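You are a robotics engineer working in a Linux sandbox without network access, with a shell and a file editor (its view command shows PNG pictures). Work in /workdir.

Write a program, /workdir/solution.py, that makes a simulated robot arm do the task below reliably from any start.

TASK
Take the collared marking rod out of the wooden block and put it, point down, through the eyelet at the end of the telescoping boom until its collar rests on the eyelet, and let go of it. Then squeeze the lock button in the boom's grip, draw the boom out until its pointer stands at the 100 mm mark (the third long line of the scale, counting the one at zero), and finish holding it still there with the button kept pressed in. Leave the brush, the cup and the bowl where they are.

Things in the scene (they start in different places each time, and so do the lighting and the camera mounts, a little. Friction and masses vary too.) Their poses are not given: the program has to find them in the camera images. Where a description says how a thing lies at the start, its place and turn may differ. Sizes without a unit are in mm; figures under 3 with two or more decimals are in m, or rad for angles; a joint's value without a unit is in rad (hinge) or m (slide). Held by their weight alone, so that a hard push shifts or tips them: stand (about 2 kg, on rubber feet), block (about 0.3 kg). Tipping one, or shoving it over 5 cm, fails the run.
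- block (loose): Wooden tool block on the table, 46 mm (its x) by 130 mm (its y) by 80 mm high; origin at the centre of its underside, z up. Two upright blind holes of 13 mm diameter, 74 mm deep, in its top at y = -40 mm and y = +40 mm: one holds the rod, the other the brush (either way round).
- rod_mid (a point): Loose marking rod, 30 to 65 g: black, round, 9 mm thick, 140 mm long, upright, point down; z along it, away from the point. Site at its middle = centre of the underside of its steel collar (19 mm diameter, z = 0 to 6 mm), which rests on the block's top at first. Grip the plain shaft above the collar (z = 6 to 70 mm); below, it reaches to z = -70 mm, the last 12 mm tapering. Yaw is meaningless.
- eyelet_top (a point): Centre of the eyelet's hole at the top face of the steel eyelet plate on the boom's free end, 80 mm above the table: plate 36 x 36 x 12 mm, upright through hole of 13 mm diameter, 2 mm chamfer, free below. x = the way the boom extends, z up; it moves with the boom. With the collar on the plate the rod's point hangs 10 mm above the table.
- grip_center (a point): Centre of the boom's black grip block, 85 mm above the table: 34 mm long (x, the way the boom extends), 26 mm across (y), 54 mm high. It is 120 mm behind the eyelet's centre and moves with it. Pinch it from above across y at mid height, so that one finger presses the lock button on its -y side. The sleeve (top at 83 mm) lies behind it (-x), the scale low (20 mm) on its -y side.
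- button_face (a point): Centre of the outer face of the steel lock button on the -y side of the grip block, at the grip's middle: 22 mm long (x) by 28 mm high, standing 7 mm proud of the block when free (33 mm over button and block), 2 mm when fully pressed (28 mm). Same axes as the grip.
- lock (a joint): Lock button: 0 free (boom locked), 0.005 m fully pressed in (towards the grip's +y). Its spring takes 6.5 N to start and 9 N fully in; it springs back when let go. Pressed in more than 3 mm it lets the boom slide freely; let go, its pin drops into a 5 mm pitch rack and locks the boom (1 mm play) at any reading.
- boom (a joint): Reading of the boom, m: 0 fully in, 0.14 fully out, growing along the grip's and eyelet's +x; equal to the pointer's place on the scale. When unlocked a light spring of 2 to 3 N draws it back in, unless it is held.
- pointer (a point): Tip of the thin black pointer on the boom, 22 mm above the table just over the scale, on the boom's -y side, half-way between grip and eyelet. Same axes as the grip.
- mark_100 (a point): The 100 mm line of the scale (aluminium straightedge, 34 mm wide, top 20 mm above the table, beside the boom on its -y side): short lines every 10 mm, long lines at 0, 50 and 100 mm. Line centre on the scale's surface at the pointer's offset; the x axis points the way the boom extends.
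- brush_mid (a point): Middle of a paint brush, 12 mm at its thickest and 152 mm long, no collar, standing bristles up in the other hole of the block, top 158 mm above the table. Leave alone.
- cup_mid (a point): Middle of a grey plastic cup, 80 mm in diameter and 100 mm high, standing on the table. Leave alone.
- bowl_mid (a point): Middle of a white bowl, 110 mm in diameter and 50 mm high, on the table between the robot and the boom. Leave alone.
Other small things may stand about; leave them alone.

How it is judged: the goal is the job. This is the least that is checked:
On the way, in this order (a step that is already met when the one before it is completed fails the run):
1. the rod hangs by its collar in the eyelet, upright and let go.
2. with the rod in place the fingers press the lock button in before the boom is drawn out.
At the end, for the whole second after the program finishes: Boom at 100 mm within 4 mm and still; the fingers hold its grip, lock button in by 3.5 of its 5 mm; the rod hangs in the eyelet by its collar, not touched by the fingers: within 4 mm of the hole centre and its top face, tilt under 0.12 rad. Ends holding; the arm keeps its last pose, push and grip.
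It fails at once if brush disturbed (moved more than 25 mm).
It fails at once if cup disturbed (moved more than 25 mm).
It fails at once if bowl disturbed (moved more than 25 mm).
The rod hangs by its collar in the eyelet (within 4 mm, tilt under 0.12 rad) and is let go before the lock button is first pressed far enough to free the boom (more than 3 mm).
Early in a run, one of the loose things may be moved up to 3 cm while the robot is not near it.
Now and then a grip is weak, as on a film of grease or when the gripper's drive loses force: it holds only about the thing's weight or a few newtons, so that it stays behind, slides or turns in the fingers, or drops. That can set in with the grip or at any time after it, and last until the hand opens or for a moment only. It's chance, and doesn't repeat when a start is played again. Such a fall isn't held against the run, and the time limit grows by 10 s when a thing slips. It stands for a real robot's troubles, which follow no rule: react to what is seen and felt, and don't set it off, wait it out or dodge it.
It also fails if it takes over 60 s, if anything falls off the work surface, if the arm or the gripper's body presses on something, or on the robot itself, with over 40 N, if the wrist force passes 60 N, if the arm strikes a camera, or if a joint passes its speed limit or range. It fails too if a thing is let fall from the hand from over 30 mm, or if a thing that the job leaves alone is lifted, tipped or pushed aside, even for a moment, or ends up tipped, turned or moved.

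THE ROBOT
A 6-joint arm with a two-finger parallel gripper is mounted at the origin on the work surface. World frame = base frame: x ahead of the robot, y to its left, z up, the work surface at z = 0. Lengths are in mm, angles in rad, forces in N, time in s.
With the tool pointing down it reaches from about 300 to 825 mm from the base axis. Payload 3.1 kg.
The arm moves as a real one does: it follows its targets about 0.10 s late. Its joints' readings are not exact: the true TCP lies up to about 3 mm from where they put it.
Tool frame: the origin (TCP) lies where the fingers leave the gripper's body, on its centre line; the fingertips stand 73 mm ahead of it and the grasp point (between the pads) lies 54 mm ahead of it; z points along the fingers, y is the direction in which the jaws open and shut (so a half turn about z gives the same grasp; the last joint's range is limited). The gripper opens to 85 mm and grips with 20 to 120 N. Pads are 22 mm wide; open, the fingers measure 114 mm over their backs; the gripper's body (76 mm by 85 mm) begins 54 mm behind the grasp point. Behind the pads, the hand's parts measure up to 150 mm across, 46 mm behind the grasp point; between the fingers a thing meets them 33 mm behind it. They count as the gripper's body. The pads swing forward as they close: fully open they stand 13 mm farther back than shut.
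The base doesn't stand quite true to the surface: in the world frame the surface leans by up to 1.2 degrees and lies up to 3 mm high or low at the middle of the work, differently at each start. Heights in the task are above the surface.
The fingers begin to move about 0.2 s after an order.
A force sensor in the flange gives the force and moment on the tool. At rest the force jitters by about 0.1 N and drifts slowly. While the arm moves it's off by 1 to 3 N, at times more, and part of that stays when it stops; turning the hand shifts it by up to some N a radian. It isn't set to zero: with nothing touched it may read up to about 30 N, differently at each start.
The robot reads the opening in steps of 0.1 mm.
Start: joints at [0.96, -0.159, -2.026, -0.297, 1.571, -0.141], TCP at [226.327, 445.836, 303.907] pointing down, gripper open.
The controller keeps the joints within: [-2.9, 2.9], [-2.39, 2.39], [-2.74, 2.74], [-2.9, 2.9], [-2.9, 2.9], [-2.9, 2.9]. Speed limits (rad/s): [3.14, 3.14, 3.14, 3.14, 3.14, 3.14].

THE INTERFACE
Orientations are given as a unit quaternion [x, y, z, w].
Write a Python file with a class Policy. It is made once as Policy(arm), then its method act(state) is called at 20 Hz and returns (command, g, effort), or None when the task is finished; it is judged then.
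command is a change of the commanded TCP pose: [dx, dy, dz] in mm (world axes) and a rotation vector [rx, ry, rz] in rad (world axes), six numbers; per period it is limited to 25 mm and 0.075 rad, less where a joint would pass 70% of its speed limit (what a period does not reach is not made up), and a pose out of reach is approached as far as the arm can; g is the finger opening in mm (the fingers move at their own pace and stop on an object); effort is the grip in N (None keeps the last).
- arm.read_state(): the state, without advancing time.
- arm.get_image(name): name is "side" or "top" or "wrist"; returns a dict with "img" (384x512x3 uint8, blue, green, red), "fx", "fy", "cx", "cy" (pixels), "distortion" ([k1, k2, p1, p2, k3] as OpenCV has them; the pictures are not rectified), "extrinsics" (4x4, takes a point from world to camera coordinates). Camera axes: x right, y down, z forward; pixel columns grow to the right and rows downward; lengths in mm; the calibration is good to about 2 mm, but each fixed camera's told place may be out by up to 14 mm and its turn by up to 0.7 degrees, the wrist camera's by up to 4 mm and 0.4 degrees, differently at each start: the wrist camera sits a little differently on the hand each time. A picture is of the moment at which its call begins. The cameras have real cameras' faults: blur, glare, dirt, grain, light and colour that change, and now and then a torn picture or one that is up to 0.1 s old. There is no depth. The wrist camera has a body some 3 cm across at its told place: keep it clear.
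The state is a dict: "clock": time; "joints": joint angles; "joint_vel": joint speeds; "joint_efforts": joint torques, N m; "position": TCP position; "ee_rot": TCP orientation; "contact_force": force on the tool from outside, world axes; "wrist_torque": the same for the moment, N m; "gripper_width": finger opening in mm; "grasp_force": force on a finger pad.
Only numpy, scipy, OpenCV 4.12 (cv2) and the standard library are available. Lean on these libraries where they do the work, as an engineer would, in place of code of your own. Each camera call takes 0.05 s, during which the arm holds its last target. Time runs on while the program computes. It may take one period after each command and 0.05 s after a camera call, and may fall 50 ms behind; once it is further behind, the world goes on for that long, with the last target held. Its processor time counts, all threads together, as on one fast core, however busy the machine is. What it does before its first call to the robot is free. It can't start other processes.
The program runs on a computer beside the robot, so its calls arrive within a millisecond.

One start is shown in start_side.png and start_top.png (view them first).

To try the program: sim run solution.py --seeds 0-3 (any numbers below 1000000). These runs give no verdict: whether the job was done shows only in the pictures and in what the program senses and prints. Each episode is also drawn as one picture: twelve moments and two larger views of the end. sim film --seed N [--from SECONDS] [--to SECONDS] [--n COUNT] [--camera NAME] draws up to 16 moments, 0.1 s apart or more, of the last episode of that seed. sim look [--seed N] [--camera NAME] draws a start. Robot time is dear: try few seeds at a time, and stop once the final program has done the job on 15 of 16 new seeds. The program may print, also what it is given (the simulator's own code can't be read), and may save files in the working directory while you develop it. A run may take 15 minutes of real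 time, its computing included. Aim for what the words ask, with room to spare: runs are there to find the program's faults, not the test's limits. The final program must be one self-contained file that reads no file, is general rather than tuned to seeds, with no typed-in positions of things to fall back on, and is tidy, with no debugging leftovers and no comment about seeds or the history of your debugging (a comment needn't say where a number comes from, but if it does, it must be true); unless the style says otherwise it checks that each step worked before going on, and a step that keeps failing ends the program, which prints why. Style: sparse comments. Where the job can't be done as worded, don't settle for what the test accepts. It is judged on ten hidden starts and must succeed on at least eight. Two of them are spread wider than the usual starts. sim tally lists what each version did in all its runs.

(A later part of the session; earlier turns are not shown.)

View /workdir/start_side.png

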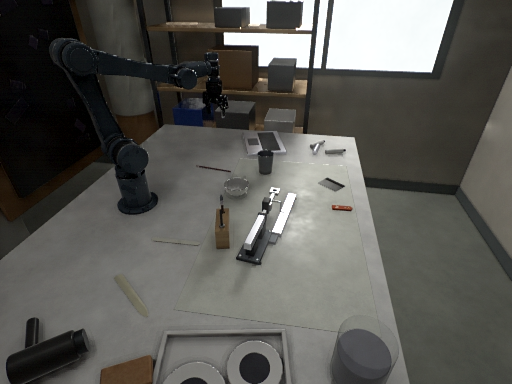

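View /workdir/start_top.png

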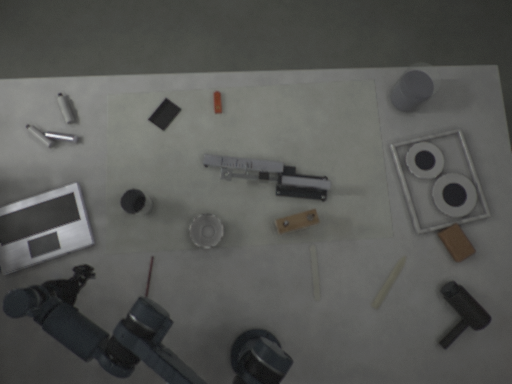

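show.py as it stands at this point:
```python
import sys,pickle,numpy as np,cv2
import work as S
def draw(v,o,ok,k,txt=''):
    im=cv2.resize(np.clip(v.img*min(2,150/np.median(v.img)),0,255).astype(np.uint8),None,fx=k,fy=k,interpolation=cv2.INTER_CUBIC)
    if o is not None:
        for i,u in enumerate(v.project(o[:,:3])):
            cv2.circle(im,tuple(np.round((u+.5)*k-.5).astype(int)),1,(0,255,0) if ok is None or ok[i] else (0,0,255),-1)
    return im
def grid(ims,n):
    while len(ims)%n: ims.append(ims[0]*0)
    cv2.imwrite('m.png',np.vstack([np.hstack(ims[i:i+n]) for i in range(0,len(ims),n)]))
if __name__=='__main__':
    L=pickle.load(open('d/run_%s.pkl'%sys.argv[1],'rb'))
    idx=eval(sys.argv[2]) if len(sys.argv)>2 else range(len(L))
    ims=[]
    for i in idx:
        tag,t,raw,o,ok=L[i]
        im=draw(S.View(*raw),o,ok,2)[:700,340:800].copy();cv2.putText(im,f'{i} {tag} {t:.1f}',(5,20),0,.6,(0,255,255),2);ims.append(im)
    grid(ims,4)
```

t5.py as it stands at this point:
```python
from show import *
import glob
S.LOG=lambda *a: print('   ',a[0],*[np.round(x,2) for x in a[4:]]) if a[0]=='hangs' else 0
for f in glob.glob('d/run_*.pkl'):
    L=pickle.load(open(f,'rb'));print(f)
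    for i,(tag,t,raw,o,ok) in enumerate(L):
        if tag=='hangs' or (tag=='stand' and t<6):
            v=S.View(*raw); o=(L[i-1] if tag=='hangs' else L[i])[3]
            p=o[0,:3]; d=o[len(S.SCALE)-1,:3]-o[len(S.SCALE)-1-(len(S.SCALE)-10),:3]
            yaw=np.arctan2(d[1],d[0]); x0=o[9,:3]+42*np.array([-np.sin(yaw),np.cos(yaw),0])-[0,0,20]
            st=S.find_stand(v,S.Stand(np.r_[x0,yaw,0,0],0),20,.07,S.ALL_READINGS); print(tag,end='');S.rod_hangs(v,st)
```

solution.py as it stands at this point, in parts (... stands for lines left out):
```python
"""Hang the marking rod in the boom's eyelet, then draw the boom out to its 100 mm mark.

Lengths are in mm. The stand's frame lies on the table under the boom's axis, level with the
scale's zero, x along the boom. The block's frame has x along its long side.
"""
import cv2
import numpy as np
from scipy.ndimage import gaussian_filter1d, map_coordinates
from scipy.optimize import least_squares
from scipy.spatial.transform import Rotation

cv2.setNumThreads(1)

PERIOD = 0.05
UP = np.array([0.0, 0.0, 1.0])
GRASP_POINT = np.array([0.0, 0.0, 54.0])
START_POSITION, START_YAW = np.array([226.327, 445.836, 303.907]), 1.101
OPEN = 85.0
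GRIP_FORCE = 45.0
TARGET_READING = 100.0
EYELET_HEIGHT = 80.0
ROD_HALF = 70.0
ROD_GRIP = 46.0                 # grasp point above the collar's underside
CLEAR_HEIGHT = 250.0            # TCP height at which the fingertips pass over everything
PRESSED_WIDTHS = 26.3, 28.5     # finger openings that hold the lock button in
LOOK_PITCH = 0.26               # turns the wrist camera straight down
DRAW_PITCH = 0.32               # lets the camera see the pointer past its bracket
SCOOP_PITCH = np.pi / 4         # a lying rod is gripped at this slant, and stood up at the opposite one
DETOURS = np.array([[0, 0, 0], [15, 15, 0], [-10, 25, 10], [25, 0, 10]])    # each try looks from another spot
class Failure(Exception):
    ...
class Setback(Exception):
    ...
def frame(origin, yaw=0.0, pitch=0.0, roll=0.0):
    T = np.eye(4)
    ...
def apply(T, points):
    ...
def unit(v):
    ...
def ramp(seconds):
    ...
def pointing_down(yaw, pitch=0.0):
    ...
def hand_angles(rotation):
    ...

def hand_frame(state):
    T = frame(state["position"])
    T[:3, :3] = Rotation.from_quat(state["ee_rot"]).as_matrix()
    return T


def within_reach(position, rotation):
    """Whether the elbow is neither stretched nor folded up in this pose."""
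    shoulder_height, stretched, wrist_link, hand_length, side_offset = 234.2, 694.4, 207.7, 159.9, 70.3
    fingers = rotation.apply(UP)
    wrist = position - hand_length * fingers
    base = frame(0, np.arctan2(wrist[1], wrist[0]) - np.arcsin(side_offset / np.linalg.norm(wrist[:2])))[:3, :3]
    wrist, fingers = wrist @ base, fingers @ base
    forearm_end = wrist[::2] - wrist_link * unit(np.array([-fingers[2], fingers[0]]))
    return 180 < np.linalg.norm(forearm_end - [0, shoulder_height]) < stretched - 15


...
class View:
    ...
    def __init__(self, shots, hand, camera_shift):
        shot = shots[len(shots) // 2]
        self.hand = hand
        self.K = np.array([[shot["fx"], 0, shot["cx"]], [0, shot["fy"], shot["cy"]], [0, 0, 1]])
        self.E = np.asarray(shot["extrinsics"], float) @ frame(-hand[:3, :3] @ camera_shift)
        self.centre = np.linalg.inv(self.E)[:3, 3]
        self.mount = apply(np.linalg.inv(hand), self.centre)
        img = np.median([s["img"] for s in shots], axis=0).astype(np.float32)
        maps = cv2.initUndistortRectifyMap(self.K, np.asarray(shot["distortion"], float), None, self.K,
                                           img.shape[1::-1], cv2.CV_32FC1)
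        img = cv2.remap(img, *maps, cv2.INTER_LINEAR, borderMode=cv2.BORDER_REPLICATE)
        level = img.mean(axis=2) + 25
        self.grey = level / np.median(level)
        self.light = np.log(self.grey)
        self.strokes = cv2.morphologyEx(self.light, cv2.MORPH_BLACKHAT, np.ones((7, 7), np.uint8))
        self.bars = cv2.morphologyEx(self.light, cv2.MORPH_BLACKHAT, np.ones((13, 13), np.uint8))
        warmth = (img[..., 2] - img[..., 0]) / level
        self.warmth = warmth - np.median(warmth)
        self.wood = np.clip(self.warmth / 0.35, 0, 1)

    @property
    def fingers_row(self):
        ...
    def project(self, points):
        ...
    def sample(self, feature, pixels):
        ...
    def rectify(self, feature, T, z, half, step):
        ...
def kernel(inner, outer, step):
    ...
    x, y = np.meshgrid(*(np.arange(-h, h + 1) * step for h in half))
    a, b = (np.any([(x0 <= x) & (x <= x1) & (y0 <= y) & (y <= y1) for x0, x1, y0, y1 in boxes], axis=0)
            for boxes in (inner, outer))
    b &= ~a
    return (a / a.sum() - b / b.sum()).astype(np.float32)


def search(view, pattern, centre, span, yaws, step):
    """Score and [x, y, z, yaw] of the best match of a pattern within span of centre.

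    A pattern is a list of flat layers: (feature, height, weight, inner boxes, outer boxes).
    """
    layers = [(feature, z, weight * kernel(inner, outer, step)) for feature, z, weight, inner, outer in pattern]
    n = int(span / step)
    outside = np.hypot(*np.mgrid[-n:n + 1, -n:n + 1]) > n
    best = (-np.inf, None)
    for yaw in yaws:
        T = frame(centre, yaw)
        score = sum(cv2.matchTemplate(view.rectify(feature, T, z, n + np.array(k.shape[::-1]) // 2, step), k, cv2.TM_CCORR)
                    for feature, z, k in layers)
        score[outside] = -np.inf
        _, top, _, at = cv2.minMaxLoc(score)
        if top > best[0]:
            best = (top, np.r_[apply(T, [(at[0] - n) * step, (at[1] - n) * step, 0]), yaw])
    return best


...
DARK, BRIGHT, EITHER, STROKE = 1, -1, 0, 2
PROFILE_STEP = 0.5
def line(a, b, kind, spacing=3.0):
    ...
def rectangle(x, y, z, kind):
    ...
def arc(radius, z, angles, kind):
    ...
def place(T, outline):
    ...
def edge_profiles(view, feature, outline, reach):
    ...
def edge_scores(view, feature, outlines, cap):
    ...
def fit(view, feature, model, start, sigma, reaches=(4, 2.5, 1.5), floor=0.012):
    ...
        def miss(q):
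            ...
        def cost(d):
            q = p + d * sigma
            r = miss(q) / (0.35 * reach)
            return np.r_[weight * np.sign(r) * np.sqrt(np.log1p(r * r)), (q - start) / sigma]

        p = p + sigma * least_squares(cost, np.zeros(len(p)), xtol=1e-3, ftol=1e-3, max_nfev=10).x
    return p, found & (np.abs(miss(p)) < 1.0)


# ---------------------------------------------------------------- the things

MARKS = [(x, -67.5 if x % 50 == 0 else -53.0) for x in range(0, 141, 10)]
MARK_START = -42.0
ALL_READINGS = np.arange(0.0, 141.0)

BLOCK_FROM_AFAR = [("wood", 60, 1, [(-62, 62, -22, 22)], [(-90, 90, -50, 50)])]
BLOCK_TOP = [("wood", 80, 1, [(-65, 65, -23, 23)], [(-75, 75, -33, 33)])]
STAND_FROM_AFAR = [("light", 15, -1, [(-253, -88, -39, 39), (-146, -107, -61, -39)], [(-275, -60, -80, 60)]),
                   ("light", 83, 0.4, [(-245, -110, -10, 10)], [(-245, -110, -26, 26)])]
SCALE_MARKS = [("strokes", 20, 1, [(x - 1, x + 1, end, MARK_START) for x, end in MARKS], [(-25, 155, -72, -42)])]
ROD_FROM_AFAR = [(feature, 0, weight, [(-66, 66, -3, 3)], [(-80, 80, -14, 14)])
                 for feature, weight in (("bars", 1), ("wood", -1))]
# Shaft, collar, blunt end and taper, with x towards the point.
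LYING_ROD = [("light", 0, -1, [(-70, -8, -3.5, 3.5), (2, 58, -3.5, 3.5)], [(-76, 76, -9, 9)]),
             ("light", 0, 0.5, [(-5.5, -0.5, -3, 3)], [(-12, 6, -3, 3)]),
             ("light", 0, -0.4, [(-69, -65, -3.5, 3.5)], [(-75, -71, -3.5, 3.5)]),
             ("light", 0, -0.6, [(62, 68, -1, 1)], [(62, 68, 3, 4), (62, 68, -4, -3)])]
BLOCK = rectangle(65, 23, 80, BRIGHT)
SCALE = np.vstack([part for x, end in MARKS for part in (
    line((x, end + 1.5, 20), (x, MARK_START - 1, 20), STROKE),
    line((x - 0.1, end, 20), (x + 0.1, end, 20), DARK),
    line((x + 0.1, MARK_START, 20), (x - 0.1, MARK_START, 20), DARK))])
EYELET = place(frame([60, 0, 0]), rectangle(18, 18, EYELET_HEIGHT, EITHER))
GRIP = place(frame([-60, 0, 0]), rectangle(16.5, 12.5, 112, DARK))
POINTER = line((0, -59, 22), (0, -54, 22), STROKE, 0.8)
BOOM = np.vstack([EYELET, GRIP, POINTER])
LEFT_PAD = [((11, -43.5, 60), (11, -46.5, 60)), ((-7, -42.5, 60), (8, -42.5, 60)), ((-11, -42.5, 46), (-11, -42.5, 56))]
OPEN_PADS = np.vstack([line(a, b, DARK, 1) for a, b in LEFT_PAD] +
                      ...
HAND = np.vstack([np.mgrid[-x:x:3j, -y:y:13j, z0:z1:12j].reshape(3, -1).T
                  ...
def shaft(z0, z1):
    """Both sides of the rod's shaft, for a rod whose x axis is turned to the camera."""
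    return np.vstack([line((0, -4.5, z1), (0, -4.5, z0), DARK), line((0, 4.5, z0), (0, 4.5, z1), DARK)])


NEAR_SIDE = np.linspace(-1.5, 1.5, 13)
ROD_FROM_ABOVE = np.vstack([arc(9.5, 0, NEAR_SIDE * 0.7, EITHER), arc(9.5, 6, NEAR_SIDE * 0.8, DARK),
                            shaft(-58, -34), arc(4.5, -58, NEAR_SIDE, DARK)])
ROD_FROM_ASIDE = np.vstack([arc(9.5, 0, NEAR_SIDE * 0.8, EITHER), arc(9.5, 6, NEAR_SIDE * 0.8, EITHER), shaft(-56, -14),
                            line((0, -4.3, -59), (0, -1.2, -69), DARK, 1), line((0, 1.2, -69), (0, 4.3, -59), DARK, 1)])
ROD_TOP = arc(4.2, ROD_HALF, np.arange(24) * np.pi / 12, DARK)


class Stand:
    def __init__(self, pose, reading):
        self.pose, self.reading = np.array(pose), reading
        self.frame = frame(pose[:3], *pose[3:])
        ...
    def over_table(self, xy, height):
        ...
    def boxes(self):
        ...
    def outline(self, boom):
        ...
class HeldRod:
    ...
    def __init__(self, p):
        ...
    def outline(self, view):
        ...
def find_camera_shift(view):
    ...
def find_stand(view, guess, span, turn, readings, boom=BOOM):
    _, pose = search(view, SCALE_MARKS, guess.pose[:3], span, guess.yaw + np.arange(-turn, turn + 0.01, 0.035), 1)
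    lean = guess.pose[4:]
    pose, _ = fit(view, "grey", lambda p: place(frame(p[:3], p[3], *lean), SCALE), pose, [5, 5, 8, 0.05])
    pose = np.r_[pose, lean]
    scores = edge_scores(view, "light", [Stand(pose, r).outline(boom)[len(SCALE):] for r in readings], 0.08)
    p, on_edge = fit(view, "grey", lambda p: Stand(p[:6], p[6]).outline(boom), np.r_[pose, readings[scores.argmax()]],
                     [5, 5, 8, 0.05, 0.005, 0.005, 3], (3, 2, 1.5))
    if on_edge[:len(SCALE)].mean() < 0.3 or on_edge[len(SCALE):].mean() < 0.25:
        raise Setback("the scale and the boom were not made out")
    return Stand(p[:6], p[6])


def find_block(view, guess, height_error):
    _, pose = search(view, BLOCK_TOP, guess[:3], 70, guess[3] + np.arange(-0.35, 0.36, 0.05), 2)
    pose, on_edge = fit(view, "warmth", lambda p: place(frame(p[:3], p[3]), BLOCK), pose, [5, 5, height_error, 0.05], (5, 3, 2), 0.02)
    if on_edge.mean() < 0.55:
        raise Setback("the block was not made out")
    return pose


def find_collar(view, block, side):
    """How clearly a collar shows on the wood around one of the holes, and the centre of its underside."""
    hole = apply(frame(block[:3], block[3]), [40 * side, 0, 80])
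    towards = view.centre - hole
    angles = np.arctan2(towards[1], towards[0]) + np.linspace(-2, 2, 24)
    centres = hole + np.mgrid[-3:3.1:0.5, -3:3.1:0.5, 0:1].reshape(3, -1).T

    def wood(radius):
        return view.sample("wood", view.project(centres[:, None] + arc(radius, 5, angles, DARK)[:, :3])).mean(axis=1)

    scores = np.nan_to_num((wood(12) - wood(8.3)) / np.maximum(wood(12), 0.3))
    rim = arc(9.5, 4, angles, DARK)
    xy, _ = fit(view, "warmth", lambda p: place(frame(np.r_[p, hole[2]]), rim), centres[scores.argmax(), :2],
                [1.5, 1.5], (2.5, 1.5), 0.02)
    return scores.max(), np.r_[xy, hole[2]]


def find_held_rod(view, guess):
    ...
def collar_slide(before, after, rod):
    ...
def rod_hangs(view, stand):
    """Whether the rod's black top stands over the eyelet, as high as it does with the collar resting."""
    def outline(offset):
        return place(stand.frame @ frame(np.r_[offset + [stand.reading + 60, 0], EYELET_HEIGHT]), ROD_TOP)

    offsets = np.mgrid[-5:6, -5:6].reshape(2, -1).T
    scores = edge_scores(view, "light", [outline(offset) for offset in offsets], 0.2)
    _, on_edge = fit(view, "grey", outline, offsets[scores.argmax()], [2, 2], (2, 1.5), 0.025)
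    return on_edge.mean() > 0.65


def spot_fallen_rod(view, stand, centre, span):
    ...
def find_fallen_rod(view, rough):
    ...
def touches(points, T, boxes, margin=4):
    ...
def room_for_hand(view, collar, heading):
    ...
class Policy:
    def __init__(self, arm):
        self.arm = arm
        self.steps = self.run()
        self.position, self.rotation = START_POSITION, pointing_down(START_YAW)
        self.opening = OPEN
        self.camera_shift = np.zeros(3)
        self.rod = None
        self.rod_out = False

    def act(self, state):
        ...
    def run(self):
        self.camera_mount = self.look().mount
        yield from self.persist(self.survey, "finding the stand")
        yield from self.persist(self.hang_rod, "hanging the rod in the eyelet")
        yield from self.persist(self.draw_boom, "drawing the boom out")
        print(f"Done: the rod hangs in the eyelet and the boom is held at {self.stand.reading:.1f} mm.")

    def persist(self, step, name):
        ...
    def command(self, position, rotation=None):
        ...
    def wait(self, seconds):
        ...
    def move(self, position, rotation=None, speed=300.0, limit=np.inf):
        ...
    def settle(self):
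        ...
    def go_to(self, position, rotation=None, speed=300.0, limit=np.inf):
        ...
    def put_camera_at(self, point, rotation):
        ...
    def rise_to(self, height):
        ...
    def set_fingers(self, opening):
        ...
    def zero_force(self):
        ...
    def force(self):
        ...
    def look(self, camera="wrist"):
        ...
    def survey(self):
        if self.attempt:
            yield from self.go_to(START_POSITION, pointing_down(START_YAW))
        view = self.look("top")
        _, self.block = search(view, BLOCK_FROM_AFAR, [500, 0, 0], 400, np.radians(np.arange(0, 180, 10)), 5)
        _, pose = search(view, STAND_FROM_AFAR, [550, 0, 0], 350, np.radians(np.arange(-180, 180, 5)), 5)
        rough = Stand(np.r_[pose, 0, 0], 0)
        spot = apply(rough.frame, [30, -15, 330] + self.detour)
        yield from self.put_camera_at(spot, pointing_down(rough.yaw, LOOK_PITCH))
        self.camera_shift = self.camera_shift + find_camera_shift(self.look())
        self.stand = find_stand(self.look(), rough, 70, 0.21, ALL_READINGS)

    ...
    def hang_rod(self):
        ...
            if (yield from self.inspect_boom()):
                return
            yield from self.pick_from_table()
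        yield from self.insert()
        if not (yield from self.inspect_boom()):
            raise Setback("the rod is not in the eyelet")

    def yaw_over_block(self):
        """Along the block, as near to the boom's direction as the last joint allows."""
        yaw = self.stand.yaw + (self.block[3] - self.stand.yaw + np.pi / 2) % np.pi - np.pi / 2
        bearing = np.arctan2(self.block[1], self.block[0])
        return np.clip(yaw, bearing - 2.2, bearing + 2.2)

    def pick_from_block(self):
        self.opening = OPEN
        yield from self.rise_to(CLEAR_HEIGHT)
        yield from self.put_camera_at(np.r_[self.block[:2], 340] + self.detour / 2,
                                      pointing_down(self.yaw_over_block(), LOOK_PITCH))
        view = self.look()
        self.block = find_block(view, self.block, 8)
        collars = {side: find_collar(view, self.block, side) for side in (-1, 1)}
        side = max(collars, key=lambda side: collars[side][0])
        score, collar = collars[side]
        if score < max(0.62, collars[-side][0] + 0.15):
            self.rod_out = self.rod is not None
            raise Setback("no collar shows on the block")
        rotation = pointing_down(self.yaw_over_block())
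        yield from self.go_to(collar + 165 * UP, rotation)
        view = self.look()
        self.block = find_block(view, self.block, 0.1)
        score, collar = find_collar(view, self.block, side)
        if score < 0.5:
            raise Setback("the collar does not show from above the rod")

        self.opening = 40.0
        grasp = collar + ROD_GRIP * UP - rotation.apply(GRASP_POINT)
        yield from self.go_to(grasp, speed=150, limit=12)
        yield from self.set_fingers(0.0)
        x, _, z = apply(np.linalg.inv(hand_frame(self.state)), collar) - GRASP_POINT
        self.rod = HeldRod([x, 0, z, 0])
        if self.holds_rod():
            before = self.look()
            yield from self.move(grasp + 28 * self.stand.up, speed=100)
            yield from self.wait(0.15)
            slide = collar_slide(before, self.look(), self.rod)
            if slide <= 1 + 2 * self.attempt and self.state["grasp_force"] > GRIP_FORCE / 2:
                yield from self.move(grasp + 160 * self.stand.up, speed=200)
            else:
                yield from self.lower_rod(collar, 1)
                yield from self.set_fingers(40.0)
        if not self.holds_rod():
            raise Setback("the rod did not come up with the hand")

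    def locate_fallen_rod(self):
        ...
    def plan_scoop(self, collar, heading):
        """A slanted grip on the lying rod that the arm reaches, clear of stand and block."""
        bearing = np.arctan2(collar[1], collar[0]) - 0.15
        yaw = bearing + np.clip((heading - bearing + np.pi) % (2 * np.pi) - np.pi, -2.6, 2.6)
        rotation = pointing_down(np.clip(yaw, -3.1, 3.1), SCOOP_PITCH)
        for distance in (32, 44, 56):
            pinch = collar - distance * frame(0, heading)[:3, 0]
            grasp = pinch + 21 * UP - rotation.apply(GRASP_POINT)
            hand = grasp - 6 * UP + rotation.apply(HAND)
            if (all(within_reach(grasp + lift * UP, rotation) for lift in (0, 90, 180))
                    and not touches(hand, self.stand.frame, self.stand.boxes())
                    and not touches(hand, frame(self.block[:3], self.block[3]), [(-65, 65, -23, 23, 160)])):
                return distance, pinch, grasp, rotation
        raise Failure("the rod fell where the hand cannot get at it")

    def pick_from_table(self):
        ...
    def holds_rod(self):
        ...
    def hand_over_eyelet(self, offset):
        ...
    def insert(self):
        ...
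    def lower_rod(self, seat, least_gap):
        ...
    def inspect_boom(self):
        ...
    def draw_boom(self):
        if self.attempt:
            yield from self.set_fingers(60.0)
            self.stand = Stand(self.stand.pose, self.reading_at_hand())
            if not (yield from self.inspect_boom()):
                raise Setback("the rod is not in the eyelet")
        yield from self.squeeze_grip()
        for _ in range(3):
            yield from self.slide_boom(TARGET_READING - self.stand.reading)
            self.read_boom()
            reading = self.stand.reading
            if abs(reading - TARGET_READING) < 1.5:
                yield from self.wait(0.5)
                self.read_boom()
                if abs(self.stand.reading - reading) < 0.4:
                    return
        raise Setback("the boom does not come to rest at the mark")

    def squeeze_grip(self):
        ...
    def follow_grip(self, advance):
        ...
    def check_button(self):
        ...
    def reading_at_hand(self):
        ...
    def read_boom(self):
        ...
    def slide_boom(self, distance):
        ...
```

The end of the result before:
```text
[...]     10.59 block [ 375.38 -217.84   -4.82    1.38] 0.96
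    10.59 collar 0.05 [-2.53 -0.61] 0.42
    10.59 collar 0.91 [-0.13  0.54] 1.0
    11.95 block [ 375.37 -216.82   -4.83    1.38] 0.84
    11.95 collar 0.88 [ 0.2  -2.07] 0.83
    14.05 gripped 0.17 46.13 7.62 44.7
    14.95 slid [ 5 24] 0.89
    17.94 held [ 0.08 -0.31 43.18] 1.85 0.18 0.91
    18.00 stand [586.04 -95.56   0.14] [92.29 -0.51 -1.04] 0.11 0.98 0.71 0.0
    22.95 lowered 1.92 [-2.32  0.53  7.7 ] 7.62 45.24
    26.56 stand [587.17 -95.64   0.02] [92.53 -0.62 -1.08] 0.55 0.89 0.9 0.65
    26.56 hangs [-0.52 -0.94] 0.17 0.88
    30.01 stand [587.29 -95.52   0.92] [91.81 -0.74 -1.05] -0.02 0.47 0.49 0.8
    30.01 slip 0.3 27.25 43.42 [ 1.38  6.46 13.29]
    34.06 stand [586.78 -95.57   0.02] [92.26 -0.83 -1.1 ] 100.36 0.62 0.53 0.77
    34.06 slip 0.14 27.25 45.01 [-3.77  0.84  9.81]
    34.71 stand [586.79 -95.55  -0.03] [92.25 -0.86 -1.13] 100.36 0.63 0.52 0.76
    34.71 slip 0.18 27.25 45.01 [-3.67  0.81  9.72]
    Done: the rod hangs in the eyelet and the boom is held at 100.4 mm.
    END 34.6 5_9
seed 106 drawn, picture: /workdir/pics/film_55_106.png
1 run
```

```bash
cd /workdir; python3 - <<'E'
from show import *
ims=[]
for k,tags in (('10_40',('hangs',)),('5_9',('block',))):
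    for tag,t,raw,o,ok in pickle.load(open(f'd/run_{k}.pkl','rb')):
        if tag in tags: ims.append(draw(S.View(*raw),o,ok,3)[:1000,600:1000])
grid(ims,5)
E
```

View /workdir/m.png

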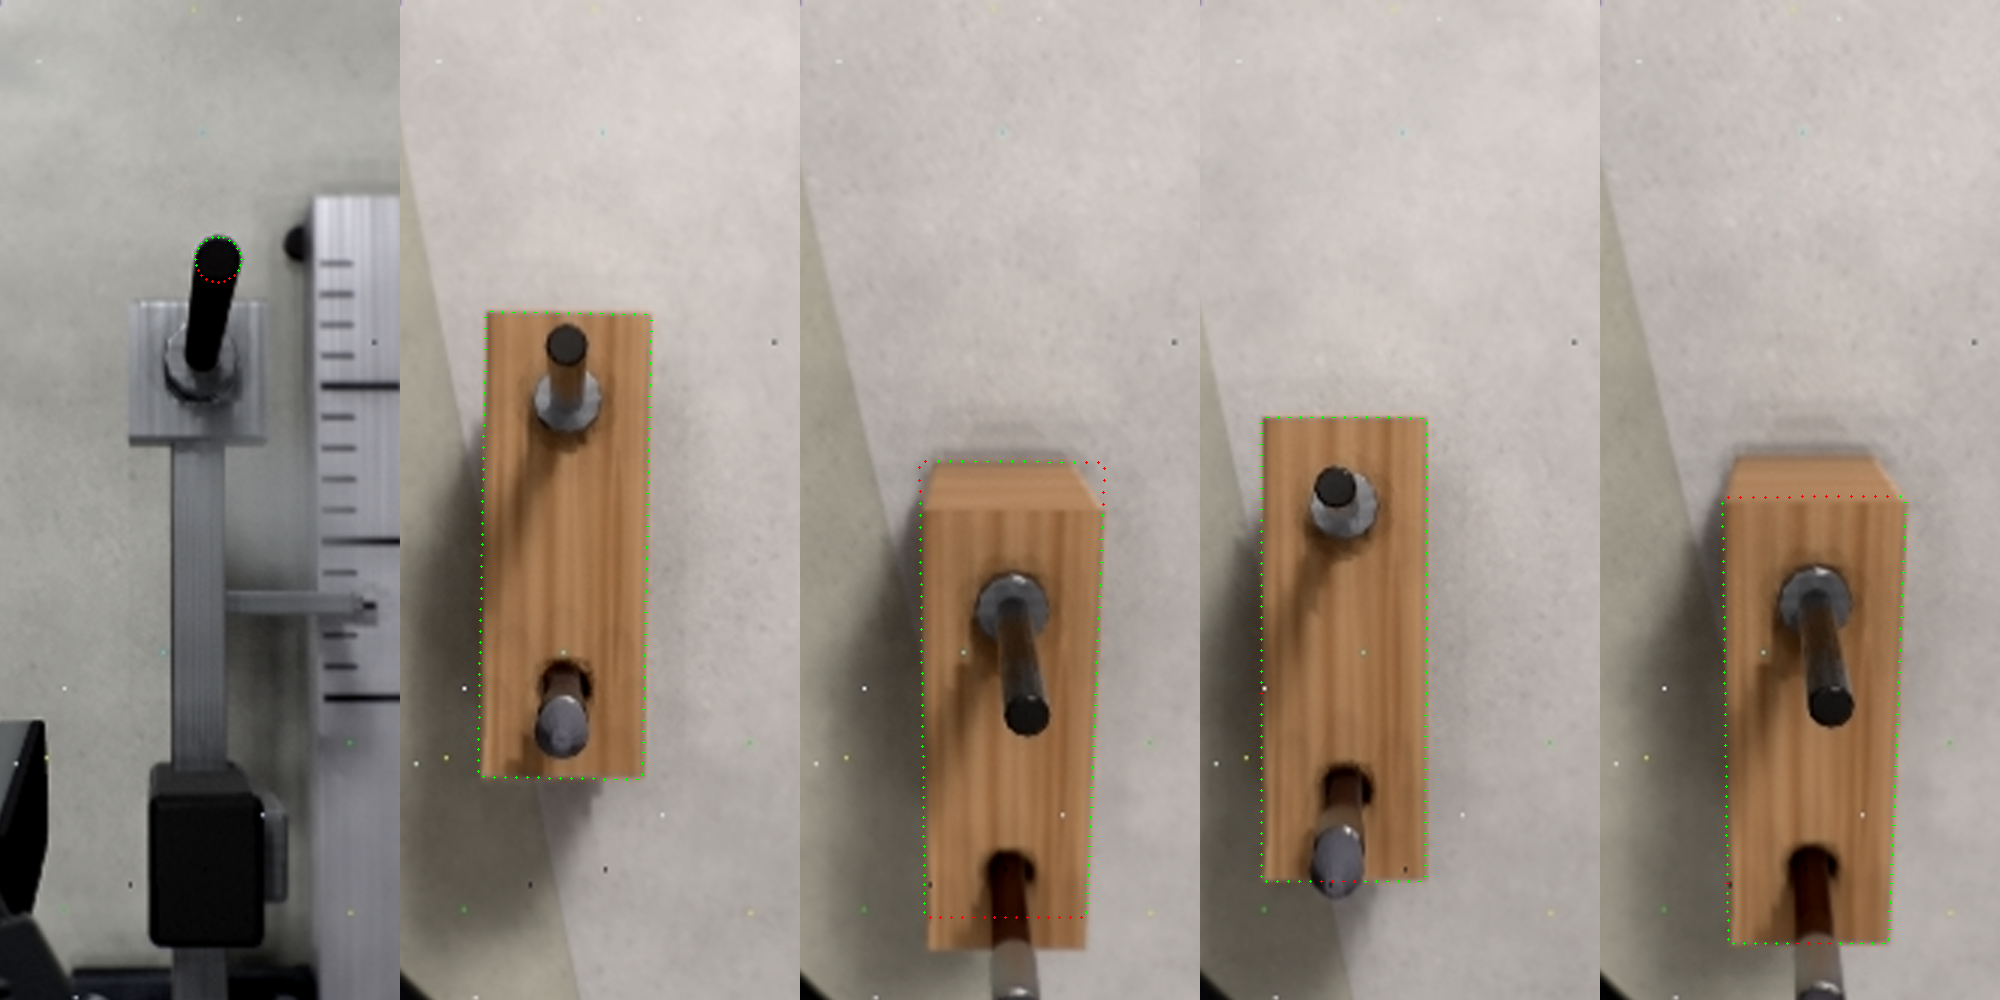

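```bash
cd /workdir; python3 - <<'E'
s=open('work.py').read()
def rep(a,b):
    global s
    assert s.count(a)==1,a
    s=s.replace(a,b)
rep("ROD_TOP = arc(4.2, ROD_HALF, np.arange(24) * np.pi / 12, DARK)","ROD_TOP = arc(4.3, ROD_HALF, np.linspace(-1.8, 1.8, 21), DARK)")
rep("def find_block(view, guess, height_error):","def find_block(view, guess):")
rep("[5, 5, height_error, 0.05]","[5, 5, 8, 0.05]")
rep("find_block(view, self.block, 8)","find_block(view, self.block)")
rep("def find_collar(view, block, side):","def find_collar(view, hole):")
rep("around one of the holes","around a hole")
rep("    hole = apply(frame(block[:3], block[3]), [40 * side, 0, 80])\n","")
rep('''        collars = {side: find_collar(view, self.block, side) for side in (-1, 1)}
        side = max(collars, key=lambda side: collars[side][0])
        score, collar = collars[side]
        if score < max(0.62, collars[-side][0] + 0.15):
''','''        holes = apply(frame(self.block[:3], self.block[3]), [[-40, 0, 80], [40, 0, 80]])
        (other, _), (score, collar) = sorted((find_collar(view, hole) for hole in holes), key=lambda found: found[0])
        if score < max(0.6, other + 0.15):
''')
rep('''        view = self.look()
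        self.block = find_block(view, self.block, 0.1)
        score, collar = find_collar(view, self.block, side)
''','''        score, collar = find_collar(self.look(), collar)
''')
open('work.py','w').write(s)
E
cat > t9.py <<'E'
from show import *
import glob
np.set_printoptions(precision=2,suppress=True,linewidth=200)
H=[]
S.LOG=lambda *a: H.append(a[-1]) if a[0]=='hangs' else 0
B=S.BOOM; cross=np.abs(B[:,4])>.9
hole=S.place(S.frame([60,0,0]),S.arc(7,78,np.r_[np.linspace(-.9,.9,6),np.pi+np.linspace(-.9,.9,6)],S.BRIGHT))
res={k:[] for k in 'all cross crosslin'.split()};pos=[];neg=[];names=[]
for f in sorted(glob.glob('d/run_*.pkl')):
    L=pickle.load(open(f,'rb'))
    for i,(tag,t,raw,o,ok) in enumerate(L):
        hang=i+1<len(L) and L[i+1][0]=='hangs'
        if tag=='stand' and len(o)>=len(S.SCALE)+len(B)-6 and (hang or t<6):
            v=S.View(*raw); n=len(S.SCALE)
            d=o[n-1,:3]-o[9,:3]; yaw=np.arctan2(d[1],d[0]); x0=o[9,:3]+42*np.array([-np.sin(yaw),np.cos(yaw),0])-[0,0,20]
            st=S.find_stand(v,S.Stand(np.r_[x0,yaw,0,0],0),20,.07,S.ALL_READINGS)
            S.rod_hangs(v,st);(pos if hang else neg).append(H[-1]);names.append((f[6:-4],round(t),round(st.reading)))
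            for k,b,cap in (('all',B,.08),('cross',B[cross],.08),('crosslin',B[cross],.15)):
                sc=S.edge_scores(v,'light',[S.Stand(st.pose,r).outline(b)[n:] for r in S.ALL_READINGS],cap)
                far=abs(S.ALL_READINGS-st.reading)>3
                res[k].append((sc[far].max()/sc[~far].max(),S.ALL_READINGS[far][sc[far].argmax()]-st.reading))
print(np.sort(pos),np.sort(neg)[::-1][:8])
for k,r in res.items():
    r=np.array(r);i=np.argsort(-r[:,0])[:6];print(k,len(r),np.median(r[:,0]).round(2),r[i].T,[names[j] for j in i])
E
python3 t9.py
```

```text
[0.95 1.   1.   1.   1.   1.   1.   1.   1.   1.   1.   1.   1.   1.   1.   1.   1.  ] [0.67 0.62 0.57 0.52 0.52 0.52 0.48 0.48]
all 39 0.81 [[ 0.93  0.92  0.91  0.9   0.88  0.88]
 [-3.21 -3.17 -3.36 -3.44 -3.28 -3.72]] [('34_22', 22, 5), ('10_40', 5, 29), ('2_15', 22, 54), ('2_15', 4, 54), ('25_60', 5, 44), ('40_28', 5, 35)]
cross 39 0.69 [[ 0.86  0.86  0.86  0.85  0.81  0.8 ]
 [-3.21 -3.17 -3.44 -3.36 -3.72 -3.28]] [('34_22', 22, 5), ('10_40', 5, 29), ('2_15', 4, 54), ('2_15', 22, 54), ('40_28', 5, 35), ('25_60', 5, 44)]
crosslin 39 0.59 [[ 0.86  0.81  0.79  0.73  0.72  0.72]
 [-3.21 -3.44 -3.36 -3.72 -3.28 -3.6 ]] [('34_22', 22, 5), ('2_15', 4, 54), ('2_15', 22, 54), ('40_28', 5, 35), ('25_60', 5, 44), ('25_16', 23, 55)]
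```

```bash
cd /workdir; sed -i 's/return on_edge.mean() > 0.65/return on_edge.mean() > 0.8/' work.py; grep -v 'LOG(' work.py > solution.py; grep -c "mean() > 0.8" solution.py; sim run solution.py --seeds 200-207 | tee fa.txt | grep -v "drawn,\|printed"
```

```text
1
seed 200: ran (34.2 s, 0.8 s of it while the program computed)
  peaks (forces smoothed over 0.04 s; joint_speed as a share of its limit): {'wrist_N': 0.5, 'joint_speed': 0.33}
    4.7 s, finding the stand: the scale and the boom were not made out
    14.0 s, finding the stand: the scale and the boom were not made out
    23.2 s, finding the stand: the scale and the boom were not made out
    32.5 s, finding the stand: the scale and the boom were not made out
    Gave up: finding the stand failed 4 times; last, the scale and the boom were not made out
seed 201: ran (31.63 s, 0.43 s of it while the program computed)
  peaks (forces smoothed over 0.04 s; joint_speed as a share of its limit): {'wrist_N': 24.9, 'joint_speed': 0.34}
    Done: the rod hangs in the eyelet and the boom is held at 100.2 mm.
seed 202: ran (31.53 s, 0.43 s of it while the program computed)
  peaks (forces smoothed over 0.04 s; joint_speed as a share of its limit): {'wrist_N': 18.3, 'joint_speed': 0.48}
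    Done: the rod hangs in the eyelet and the boom is held at 99.9 mm.
seed 203: ran (38.78 s, 0.62 s of it while the program computed)
  peaks (forces smoothed over 0.04 s; joint_speed as a share of its limit): {'wrist_N': 26.34, 'joint_speed': 0.37}
    11.9 s, hanging the rod in the eyelet: the rod did not come up with the hand
    Done: the rod hangs in the eyelet and the boom is held at 100.5 mm.
seed 204: ran (31.32 s, 0.88 s of it while the program computed)
  peaks (forces smoothed over 0.04 s; joint_speed as a share of its limit): {'wrist_N': 22.08, 'joint_speed': 0.26}
    Done: the rod hangs in the eyelet and the boom is held at 100.2 mm.
seed 205: ran (31.56 s, 1.01 s of it while the program computed)
  peaks (forces smoothed over 0.04 s; joint_speed as a share of its limit): {'wrist_N': 27.75, 'joint_speed': 0.35}
    Done: the rod hangs in the eyelet and the boom is held at 100.5 mm.
seed 206: ran (30.25 s, 0.45 s of it while the program computed)
  peaks (forces smoothed over 0.04 s; joint_speed as a share of its limit): {'wrist_N': 19.58, 'joint_speed': 0.39}
    Done: the rod hangs in the eyelet and the boom is held at 100.2 mm.
seed 207: ran (31.36 s, 0.51 s of it while the program computed)
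  peaks (forces smoothed over 0.04 s; joint_speed as a share of its limit): {'wrist_N': 23.1, 'joint_speed': 0.34}
    Done: the rod hangs in the eyelet and the boom is held at 100.4 mm.
8 run
```

```bash
cd /workdir; sim film --seed 200 --from 4.2 --to 4.5 --n 1 --camera wrist; p=$(sim look --seed 200 --camera top | cut -d' ' -f2); q=$(sim look --seed 200 --camera side | cut -d' ' -f2); echo $p $q; python3 - $p $q <<'E'
from show import *
L=pickle.load(open('d/ex1.pkl','rb'))
s=dict(L[0]);s['img']=cv2.imread(sys.argv[1]);v=S.View([s],np.eye(4),np.zeros(3))
sc,p=S.search(v,S.STAND_FROM_AFAR,[550,0,0],350,np.radians(np.arange(-180,180,5)),5);print(sc,p)
print(S.search(v,S.STAND_FROM_AFAR,[550,0,0],350,np.radians(np.arange(50,130,5)),5))
o=S.place(S.frame(p[:3],p[3]),np.vstack([S.place(S.frame([-170,0,0]),S.rectangle(82,39,15,0)),S.SCALE]))
cv2.imwrite('m.png',np.hstack([draw(v,o,None,2),cv2.resize(cv2.imread(sys.argv[2]),None,fx=2,fy=2)]))
E
```

View /workdir/m.png

```text
picture: /workdir/pics/part_2_200.png
/workdir/pics/look_46.png /workdir/pics/look_47.png
0.46825894713401794 [372.63486598 187.52762259   0.          -2.00712864]
(0.44529417157173157, array([629.66488232, -95.28119712,   0.        ,   1.3962634 ]))
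```

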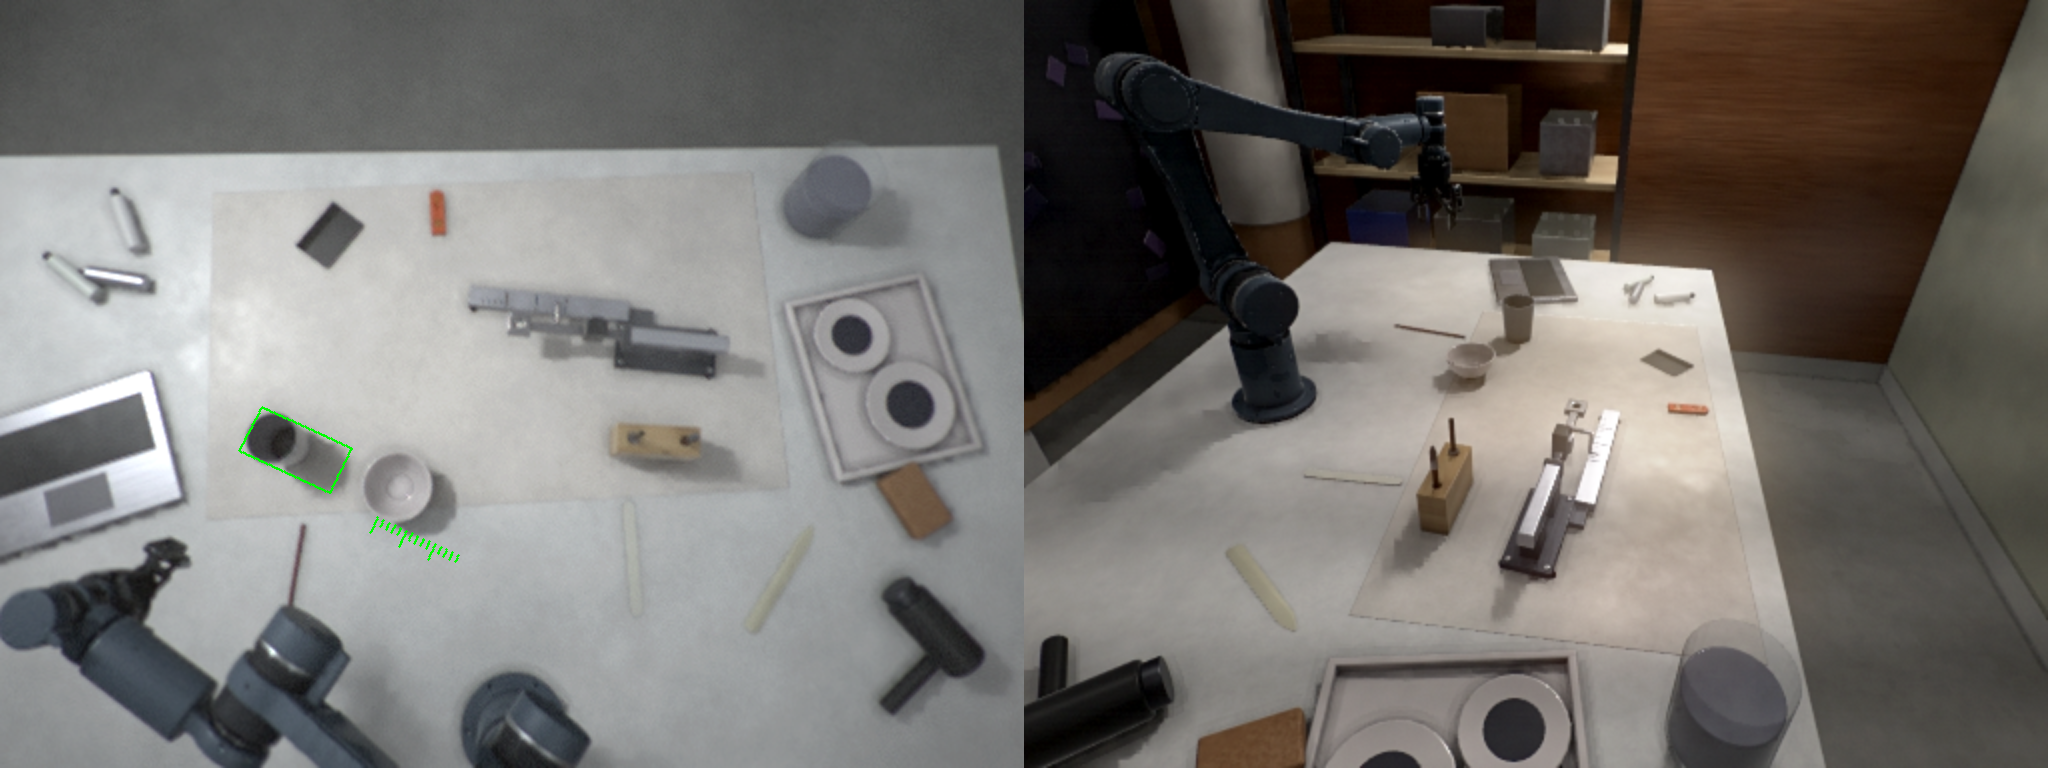

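```bash
cd /workdir; (for i in $(seq 10 46); do echo pics/look_$i.png; done; for s in $(seq 300 409); do sim look --seed $s --camera top | cut -d' ' -f2; done) > looks.txt; python3 - <<'E'
s=open('work.py').read()
def rep(a,b):
    global s
    assert s.count(a)==1,a
    s=s.replace(a,b)
rep('''def search(view, pattern, centre, span, yaws, step):
    """Score and [x, y, z, yaw] of the best match of a pattern within span of centre.''','''def matches(view, pattern, centre, span, yaws, step):
    """Score and [x, y, z, yaw] of a pattern's best match within span of centre at each yaw, best first.''')
rep("    best = (-np.inf, None)\n","    found = []\n")
rep('''        if top > best[0]:
            best = (top, np.r_[apply(T, [(at[0] - n) * step, (at[1] - n) * step, 0]), yaw])
    return best
''','''        found.append((top, np.r_[apply(T, [(at[0] - n) * step, (at[1] - n) * step, 0]), yaw]))
    return sorted(found, key=lambda match: -match[0])


def search(*args):
    return matches(*args)[0]
''')
open('work.py','w').write(s)
E
cat > t10.py <<'E'
from show import *
from multiprocessing import Pool
np.set_printoptions(precision=2,suppress=True,linewidth=200)
L0=pickle.load(open('d/ex1.pkl','rb'))[0]
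base,sleeve=S.STAND_FROM_AFAR[:2]
w=lambda l,k:(l[0],l[1],k,*l[3:])
boom=lambda k:("bars",50,k,[(-88,110,-40,15)],[(-88,180,-110,70)])
body=lambda k:("light",30,-k,[(-88,160,-74,10)],[(-88,200,-120,70)])
V={'old':[base,w(sleeve,.4)],'sl1':[base,w(sleeve,1)],'boom':[base,w(sleeve,.6),boom(1.5)],'boom+body':[base,w(sleeve,.8),boom(1.5),body(.5)],'boom2':[base,w(sleeve,1),boom(2)]}
def job(f):
    s=dict(L0);s['img']=cv2.imread(f);v=S.View([s],np.eye(4),np.zeros(3));out=[]
    for p in V.values():
        m=S.matches(v,p,[550,0,0],350,np.radians(np.arange(-180,180,5)),5)
        good=[x for x in m if abs(x[1][3]-1.57)<.7 and abs(x[1][1])<230 and x[1][0]>450] or [(1e-3,np.zeros(4))]
        g=good[0];bad=[x for x in m if abs(x[1][3]-g[1][3])>.6 or np.linalg.norm(x[1][:2]-g[1][:2])>120]
        out.append([bad[0][0]/g[0],*g[1]])
    m=S.matches(v,S.BLOCK_FROM_AFAR,[500,0,0],400,np.radians(np.arange(0,180,10)),5)[0]
    out.append([m[0],*m[1]])
    return out
if __name__=='__main__':
    F=open('looks.txt').read().split()
    R=np.array(Pool(4).map(job,F))
    for i,k in enumerate(V): print(k,np.median(R[:,i,0]).round(2),np.sort(R[:,i,0])[::-1][:8],'shift vs old',np.sort(np.linalg.norm(R[:,i,1:3]-R[:,0,1:3],axis=1))[-3:],np.degrees(np.sort(abs(R[:,i,4]-R[:,0,4]))[-3:]))
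    print('block score',np.sort(R[:,-1,0])[:6],'range',R[:,-1,1:].min(0),R[:,-1,1:].max(0));print('stand',R[:,2,1:].min(0),R[:,2,1:].max(0))
E
python3 t10.py
```

```text
old 0.73 [1.05 0.92 0.91 0.91 0.91 0.91 0.91 0.9 ] shift vs old [0. 0. 0.] [0. 0. 0.]
sl1 0.61 [0.95 0.93 0.93 0.93 0.93 0.93 0.93 0.92] shift vs old [17.21 17.91 18.63] [5. 5. 5.]
boom 0.63 [0.84 0.82 0.8  0.79 0.79 0.78 0.77 0.77] shift vs old [17.91 18.12 18.13] [5. 5. 5.]
boom+body 0.63 [0.77 0.76 0.75 0.75 0.74 0.74 0.73 0.73] shift vs old [17.78 18.12 18.13] [5. 5. 5.]
boom2 0.62 [0.84 0.81 0.81 0.79 0.77 0.77 0.77 0.76] shift vs old [17.21 17.76 17.91] [5. 5. 5.]
block score [0.28 0.38 0.42 0.43 0.46 0.46] range [ 320.66 -311.88    0.      1.22] [834.53  83.17   0.     2.97]
stand [ 491.47 -167.4     0.      1.22] [700.   112.12   0.     1.92]
```

```bash
cd /workdir; python3 - <<'E'
s=open('work.py').read()
a='''                   ("light", 83, 0.4, [(-245, -110, -10, 10)], [(-245, -110, -26, 26)])]'''
assert a in s
s=s.replace(a,'''                   ("light", 83, 0.8, [(-245, -110, -10, 10)], [(-245, -110, -26, 26)]),
                   ("bars", 50, 1.5, [(-88, 110, -40, 15)], [(-88, 180, -110, 70)]),
                   ("light", 30, -0.5, [(-88, 160, -74, 10)], [(-88, 200, -120, 70)])]''')
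s=s.replace("STAND_FROM_AFAR = [","# Base plate, sleeve, boom and scale.\nSTAND_FROM_AFAR = [")
open('work.py','w').write(s)
E
cat > t11.py <<'E'
from show import *
from multiprocessing import Pool
np.set_printoptions(precision=2,suppress=True,linewidth=200)
L0=pickle.load(open('d/ex1.pkl','rb'))[0]
def view(f):
    s=dict(L0);s['img']=cv2.imread(f);return S.View([s],np.eye(4),np.zeros(3))
def job(f):
    v=view(f);out=[]
    for sat in (.35,.2,.12):
        v.wood=np.clip(v.warmth/sat,0,1)
        y=np.radians(np.arange(0,180,10))
        g=S.search(v,S.BLOCK_FROM_AFAR,[430,-130,0],230,y,5)
        b=max(S.search(v,S.BLOCK_FROM_AFAR,c,r,y,5)[0] for c,r in (([800,80,0],110),([450,300,0],150)))
        out.append([b/g[0],g[0],*g[1]])
    return out
if __name__=='__main__':
    F=open('looks.txt').read().split()
    R=np.array(Pool(4).map(job,F))
    for i in range(3): print(np.sort(R[:,i,0])[::-1][:6],np.sort(R[:,i,1])[:6])
    ims=[]
    for j in np.argsort(-R[:,0,0])[:3]:
        v=view(F[j]);print(F[j],R[j,0]);ims.append(np.vstack([draw(v,S.place(S.frame(R[j,0,2:5],R[j,0,5]),S.BLOCK)[::3],None,1),cv2.cvtColor((v.wood*255).astype(np.uint8),cv2.COLOR_GRAY2BGR)]))
    grid(ims,3)
E
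python3 t11.py
```

View /workdir/m.png

```text
[1.18 0.93 0.88 0.82 0.82 0.79] [0.24 0.39 0.42 0.43 0.46 0.46]
[0.85 0.68 0.68 0.67 0.64 0.64] [0.42 0.58 0.6  0.62 0.63 0.64]
[0.91 0.91 0.85 0.83 0.82 0.82] [0.43 0.45 0.48 0.48 0.5  0.52]
/workdir/pics/look_94.png [   1.18    0.24  408.86 -192.28    0.      1.4 ]
/workdir/pics/look_79.png [   0.93    0.39  453.16 -232.54    0.      1.75]
/workdir/pics/look_60.png [   0.88    0.43  400.06 -241.48    0.      1.22]
```

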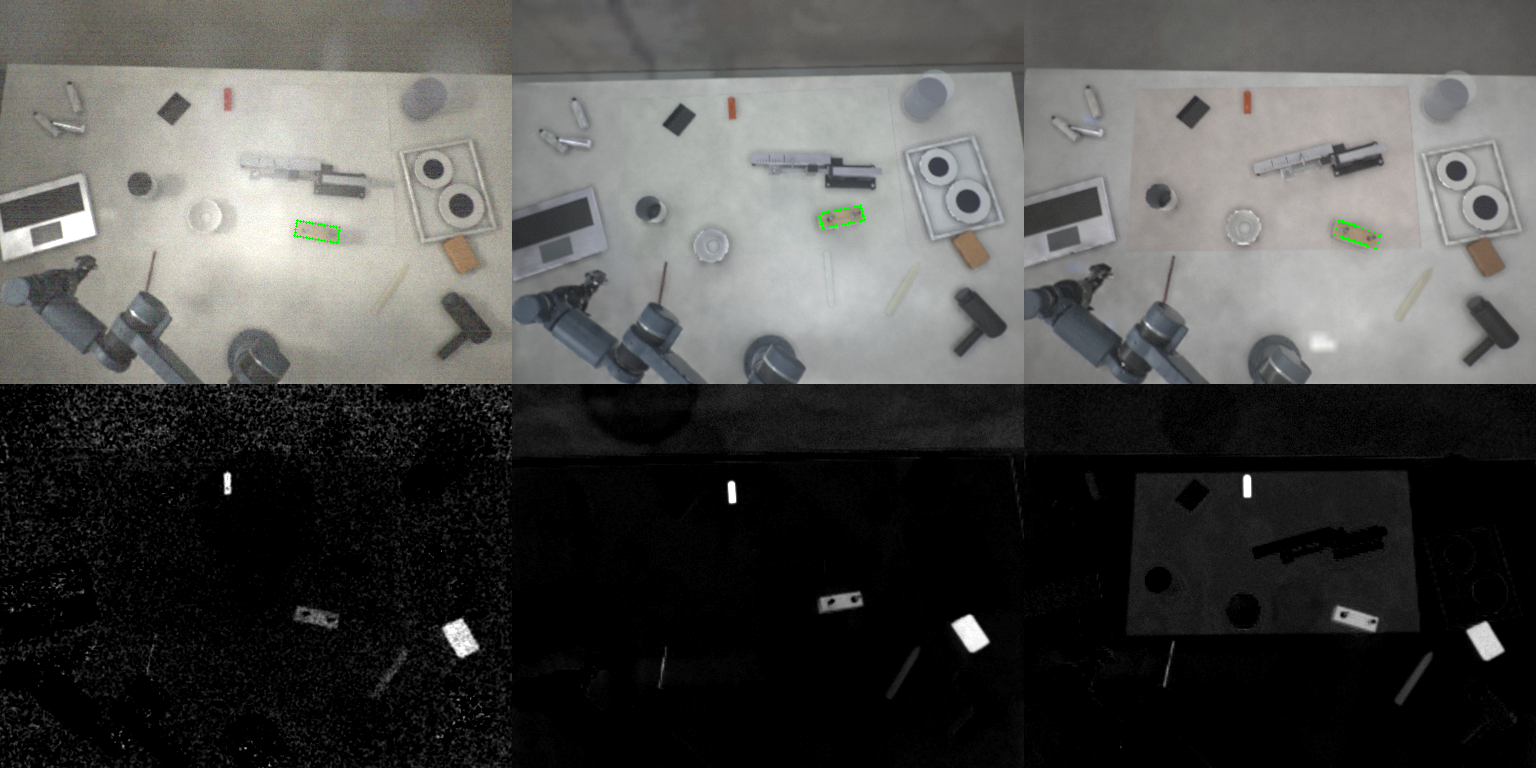

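```bash
cd /workdir; python3 - <<'E'
s=open('work.py').read()
def rep(a,b):
    global s
    assert s.count(a)==1,a
    s=s.replace(a,b)
rep("        self.wood = np.clip(self.warmth / 0.35, 0, 1)\n","        self.wood = np.clip(self.warmth / 0.35, 0, 1)\n        self.pale_wood = np.clip(self.warmth / 0.2, 0, 1)\n")
rep('BLOCK_FROM_AFAR = [("wood"','BLOCK_FROM_AFAR = [("pale_wood"')
rep('BLOCK_TOP = [("wood"','BLOCK_TOP = [("pale_wood"')
rep('''    return matches(*args)[0]
''','''    return matches(*args)[0]


def guesses(view, pattern, centre, span, yaws):
    """The two likeliest places of a pattern within the arm's reach, in turn."""
    poses = [pose for _, pose in matches(view, pattern, centre, span, yaws, 5) if 280 < np.hypot(*pose[:2]) < 825]
    if not poses:
        raise Failure("the top camera does not show the block and the stand within reach")
    return cycle(poses[:1] + [pose for pose in poses if np.linalg.norm(pose[:2] - poses[0][:2]) > 100][:1])
''')
rep('"""\nimport cv2\n','"""\nfrom itertools import cycle\n\nimport cv2\n')
a=s.index("        if self.attempt:\n            yield from self.go_to(START");b=s.index("        spot = apply(rough.frame")
s=s[:a]+"        rough = Stand(np.r_[next(self.stand_guesses), 0, 0], 0)\n"+s[b:]
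rep('''        yield from self.persist(self.survey,''','''        view = self.look("top")
        self.block_guesses = guesses(view, BLOCK_FROM_AFAR, [500, 0, 0], 400, np.radians(np.arange(0, 180, 10)))
        self.stand_guesses = guesses(view, STAND_FROM_AFAR, [550, 0, 0], 350, np.radians(np.arange(-180, 180, 5)))
        yield from self.persist(self.survey,''')
rep("        self.rod = None\n","        self.block = self.rod = None\n")
rep('''    def yaw_over_block(self):''','''    def yaw_over_block(self, block):''')
rep("(self.block[3] - self.stand.yaw","(block[3] - self.stand.yaw")
rep("np.arctan2(self.block[1], self.block[0])","np.arctan2(block[1], block[0])")
rep('''        yield from self.put_camera_at(np.r_[self.block[:2], 340] + self.detour / 2,
                                      pointing_down(self.yaw_over_block(), LOOK_PITCH))
        view = self.look()
        self.block = find_block(view, self.block)
''','''        rough = next(self.block_guesses) if self.block is None else self.block
        yield from self.put_camera_at(np.r_[rough[:2], 340] + self.detour / 2,
                                      pointing_down(self.yaw_over_block(rough), LOOK_PITCH))
        view = self.look()
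        self.block = find_block(view, rough)
''')
rep("pointing_down(self.yaw_over_block())","pointing_down(self.yaw_over_block(self.block))")
rep('''        yield from self.put_camera_at(spot, pointing_down(rough.yaw, LOOK_PITCH))''','''        yield from self.put_camera_at(spot, pointing_down(turnable(rough.yaw, spot), LOOK_PITCH))''')
rep('''def within_reach''','''def turnable(yaw, place):
    """The nearest yaw that the last joint allows the hand over a place."""
    bearing = np.arctan2(place[1], place[0]) - 0.15
    return np.clip(bearing + np.clip((yaw - bearing + np.pi) % (2 * np.pi) - np.pi, -2.6, 2.6), -3.1, 3.1)


def within_reach''')
rep('''        bearing = np.arctan2(collar[1], collar[0]) - 0.15
        yaw = bearing + np.clip((heading - bearing + np.pi) % (2 * np.pi) - np.pi, -2.6, 2.6)
        rotation = pointing_down(np.clip(yaw, -3.1, 3.1), SCOOP_PITCH)
''','''        rotation = pointing_down(turnable(heading, collar), SCOOP_PITCH)
''')
open('work.py','w').write(s)
E
cat > t12.py <<'E'
from t11 import *
def job(f):
    v=view(f)
    return np.r_[next(S.guesses(v,S.BLOCK_FROM_AFAR,[500,0,0],400,np.radians(np.arange(0,180,10)))),next(S.guesses(v,S.STAND_FROM_AFAR,[550,0,0],350,np.radians(np.arange(-180,180,5))))]
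if __name__=='__main__':
    R=np.array(Pool(4).map(job,open('looks.txt').read().split()));print(len(R),R.min(0),R.max(0))
E
python3 t12.py; grep -v 'LOG(' work.py > solution.py; sim run solution.py --seeds 200 | grep -v "drawn,\|printed"; sed -n 84p looks.txt; grep -n look_94 looks.txt
```

```text
147 [ 318.95 -307.18    0.      1.22  491.47 -167.4     0.      1.22] [532.42 -10.     0.     1.92 700.   112.12   0.     1.92]
seed 200: ran (32.5 s, 0.6 s of it while the program computed)
  peaks (forces smoothed over 0.04 s; joint_speed as a share of its limit): {'wrist_N': 19.71, 'joint_speed': 0.27}
    Done: the rod hangs in the eyelet and the boom is held at 99.6 mm.
1 run
/workdir/pics/look_94.png
84:/workdir/pics/look_94.png
```

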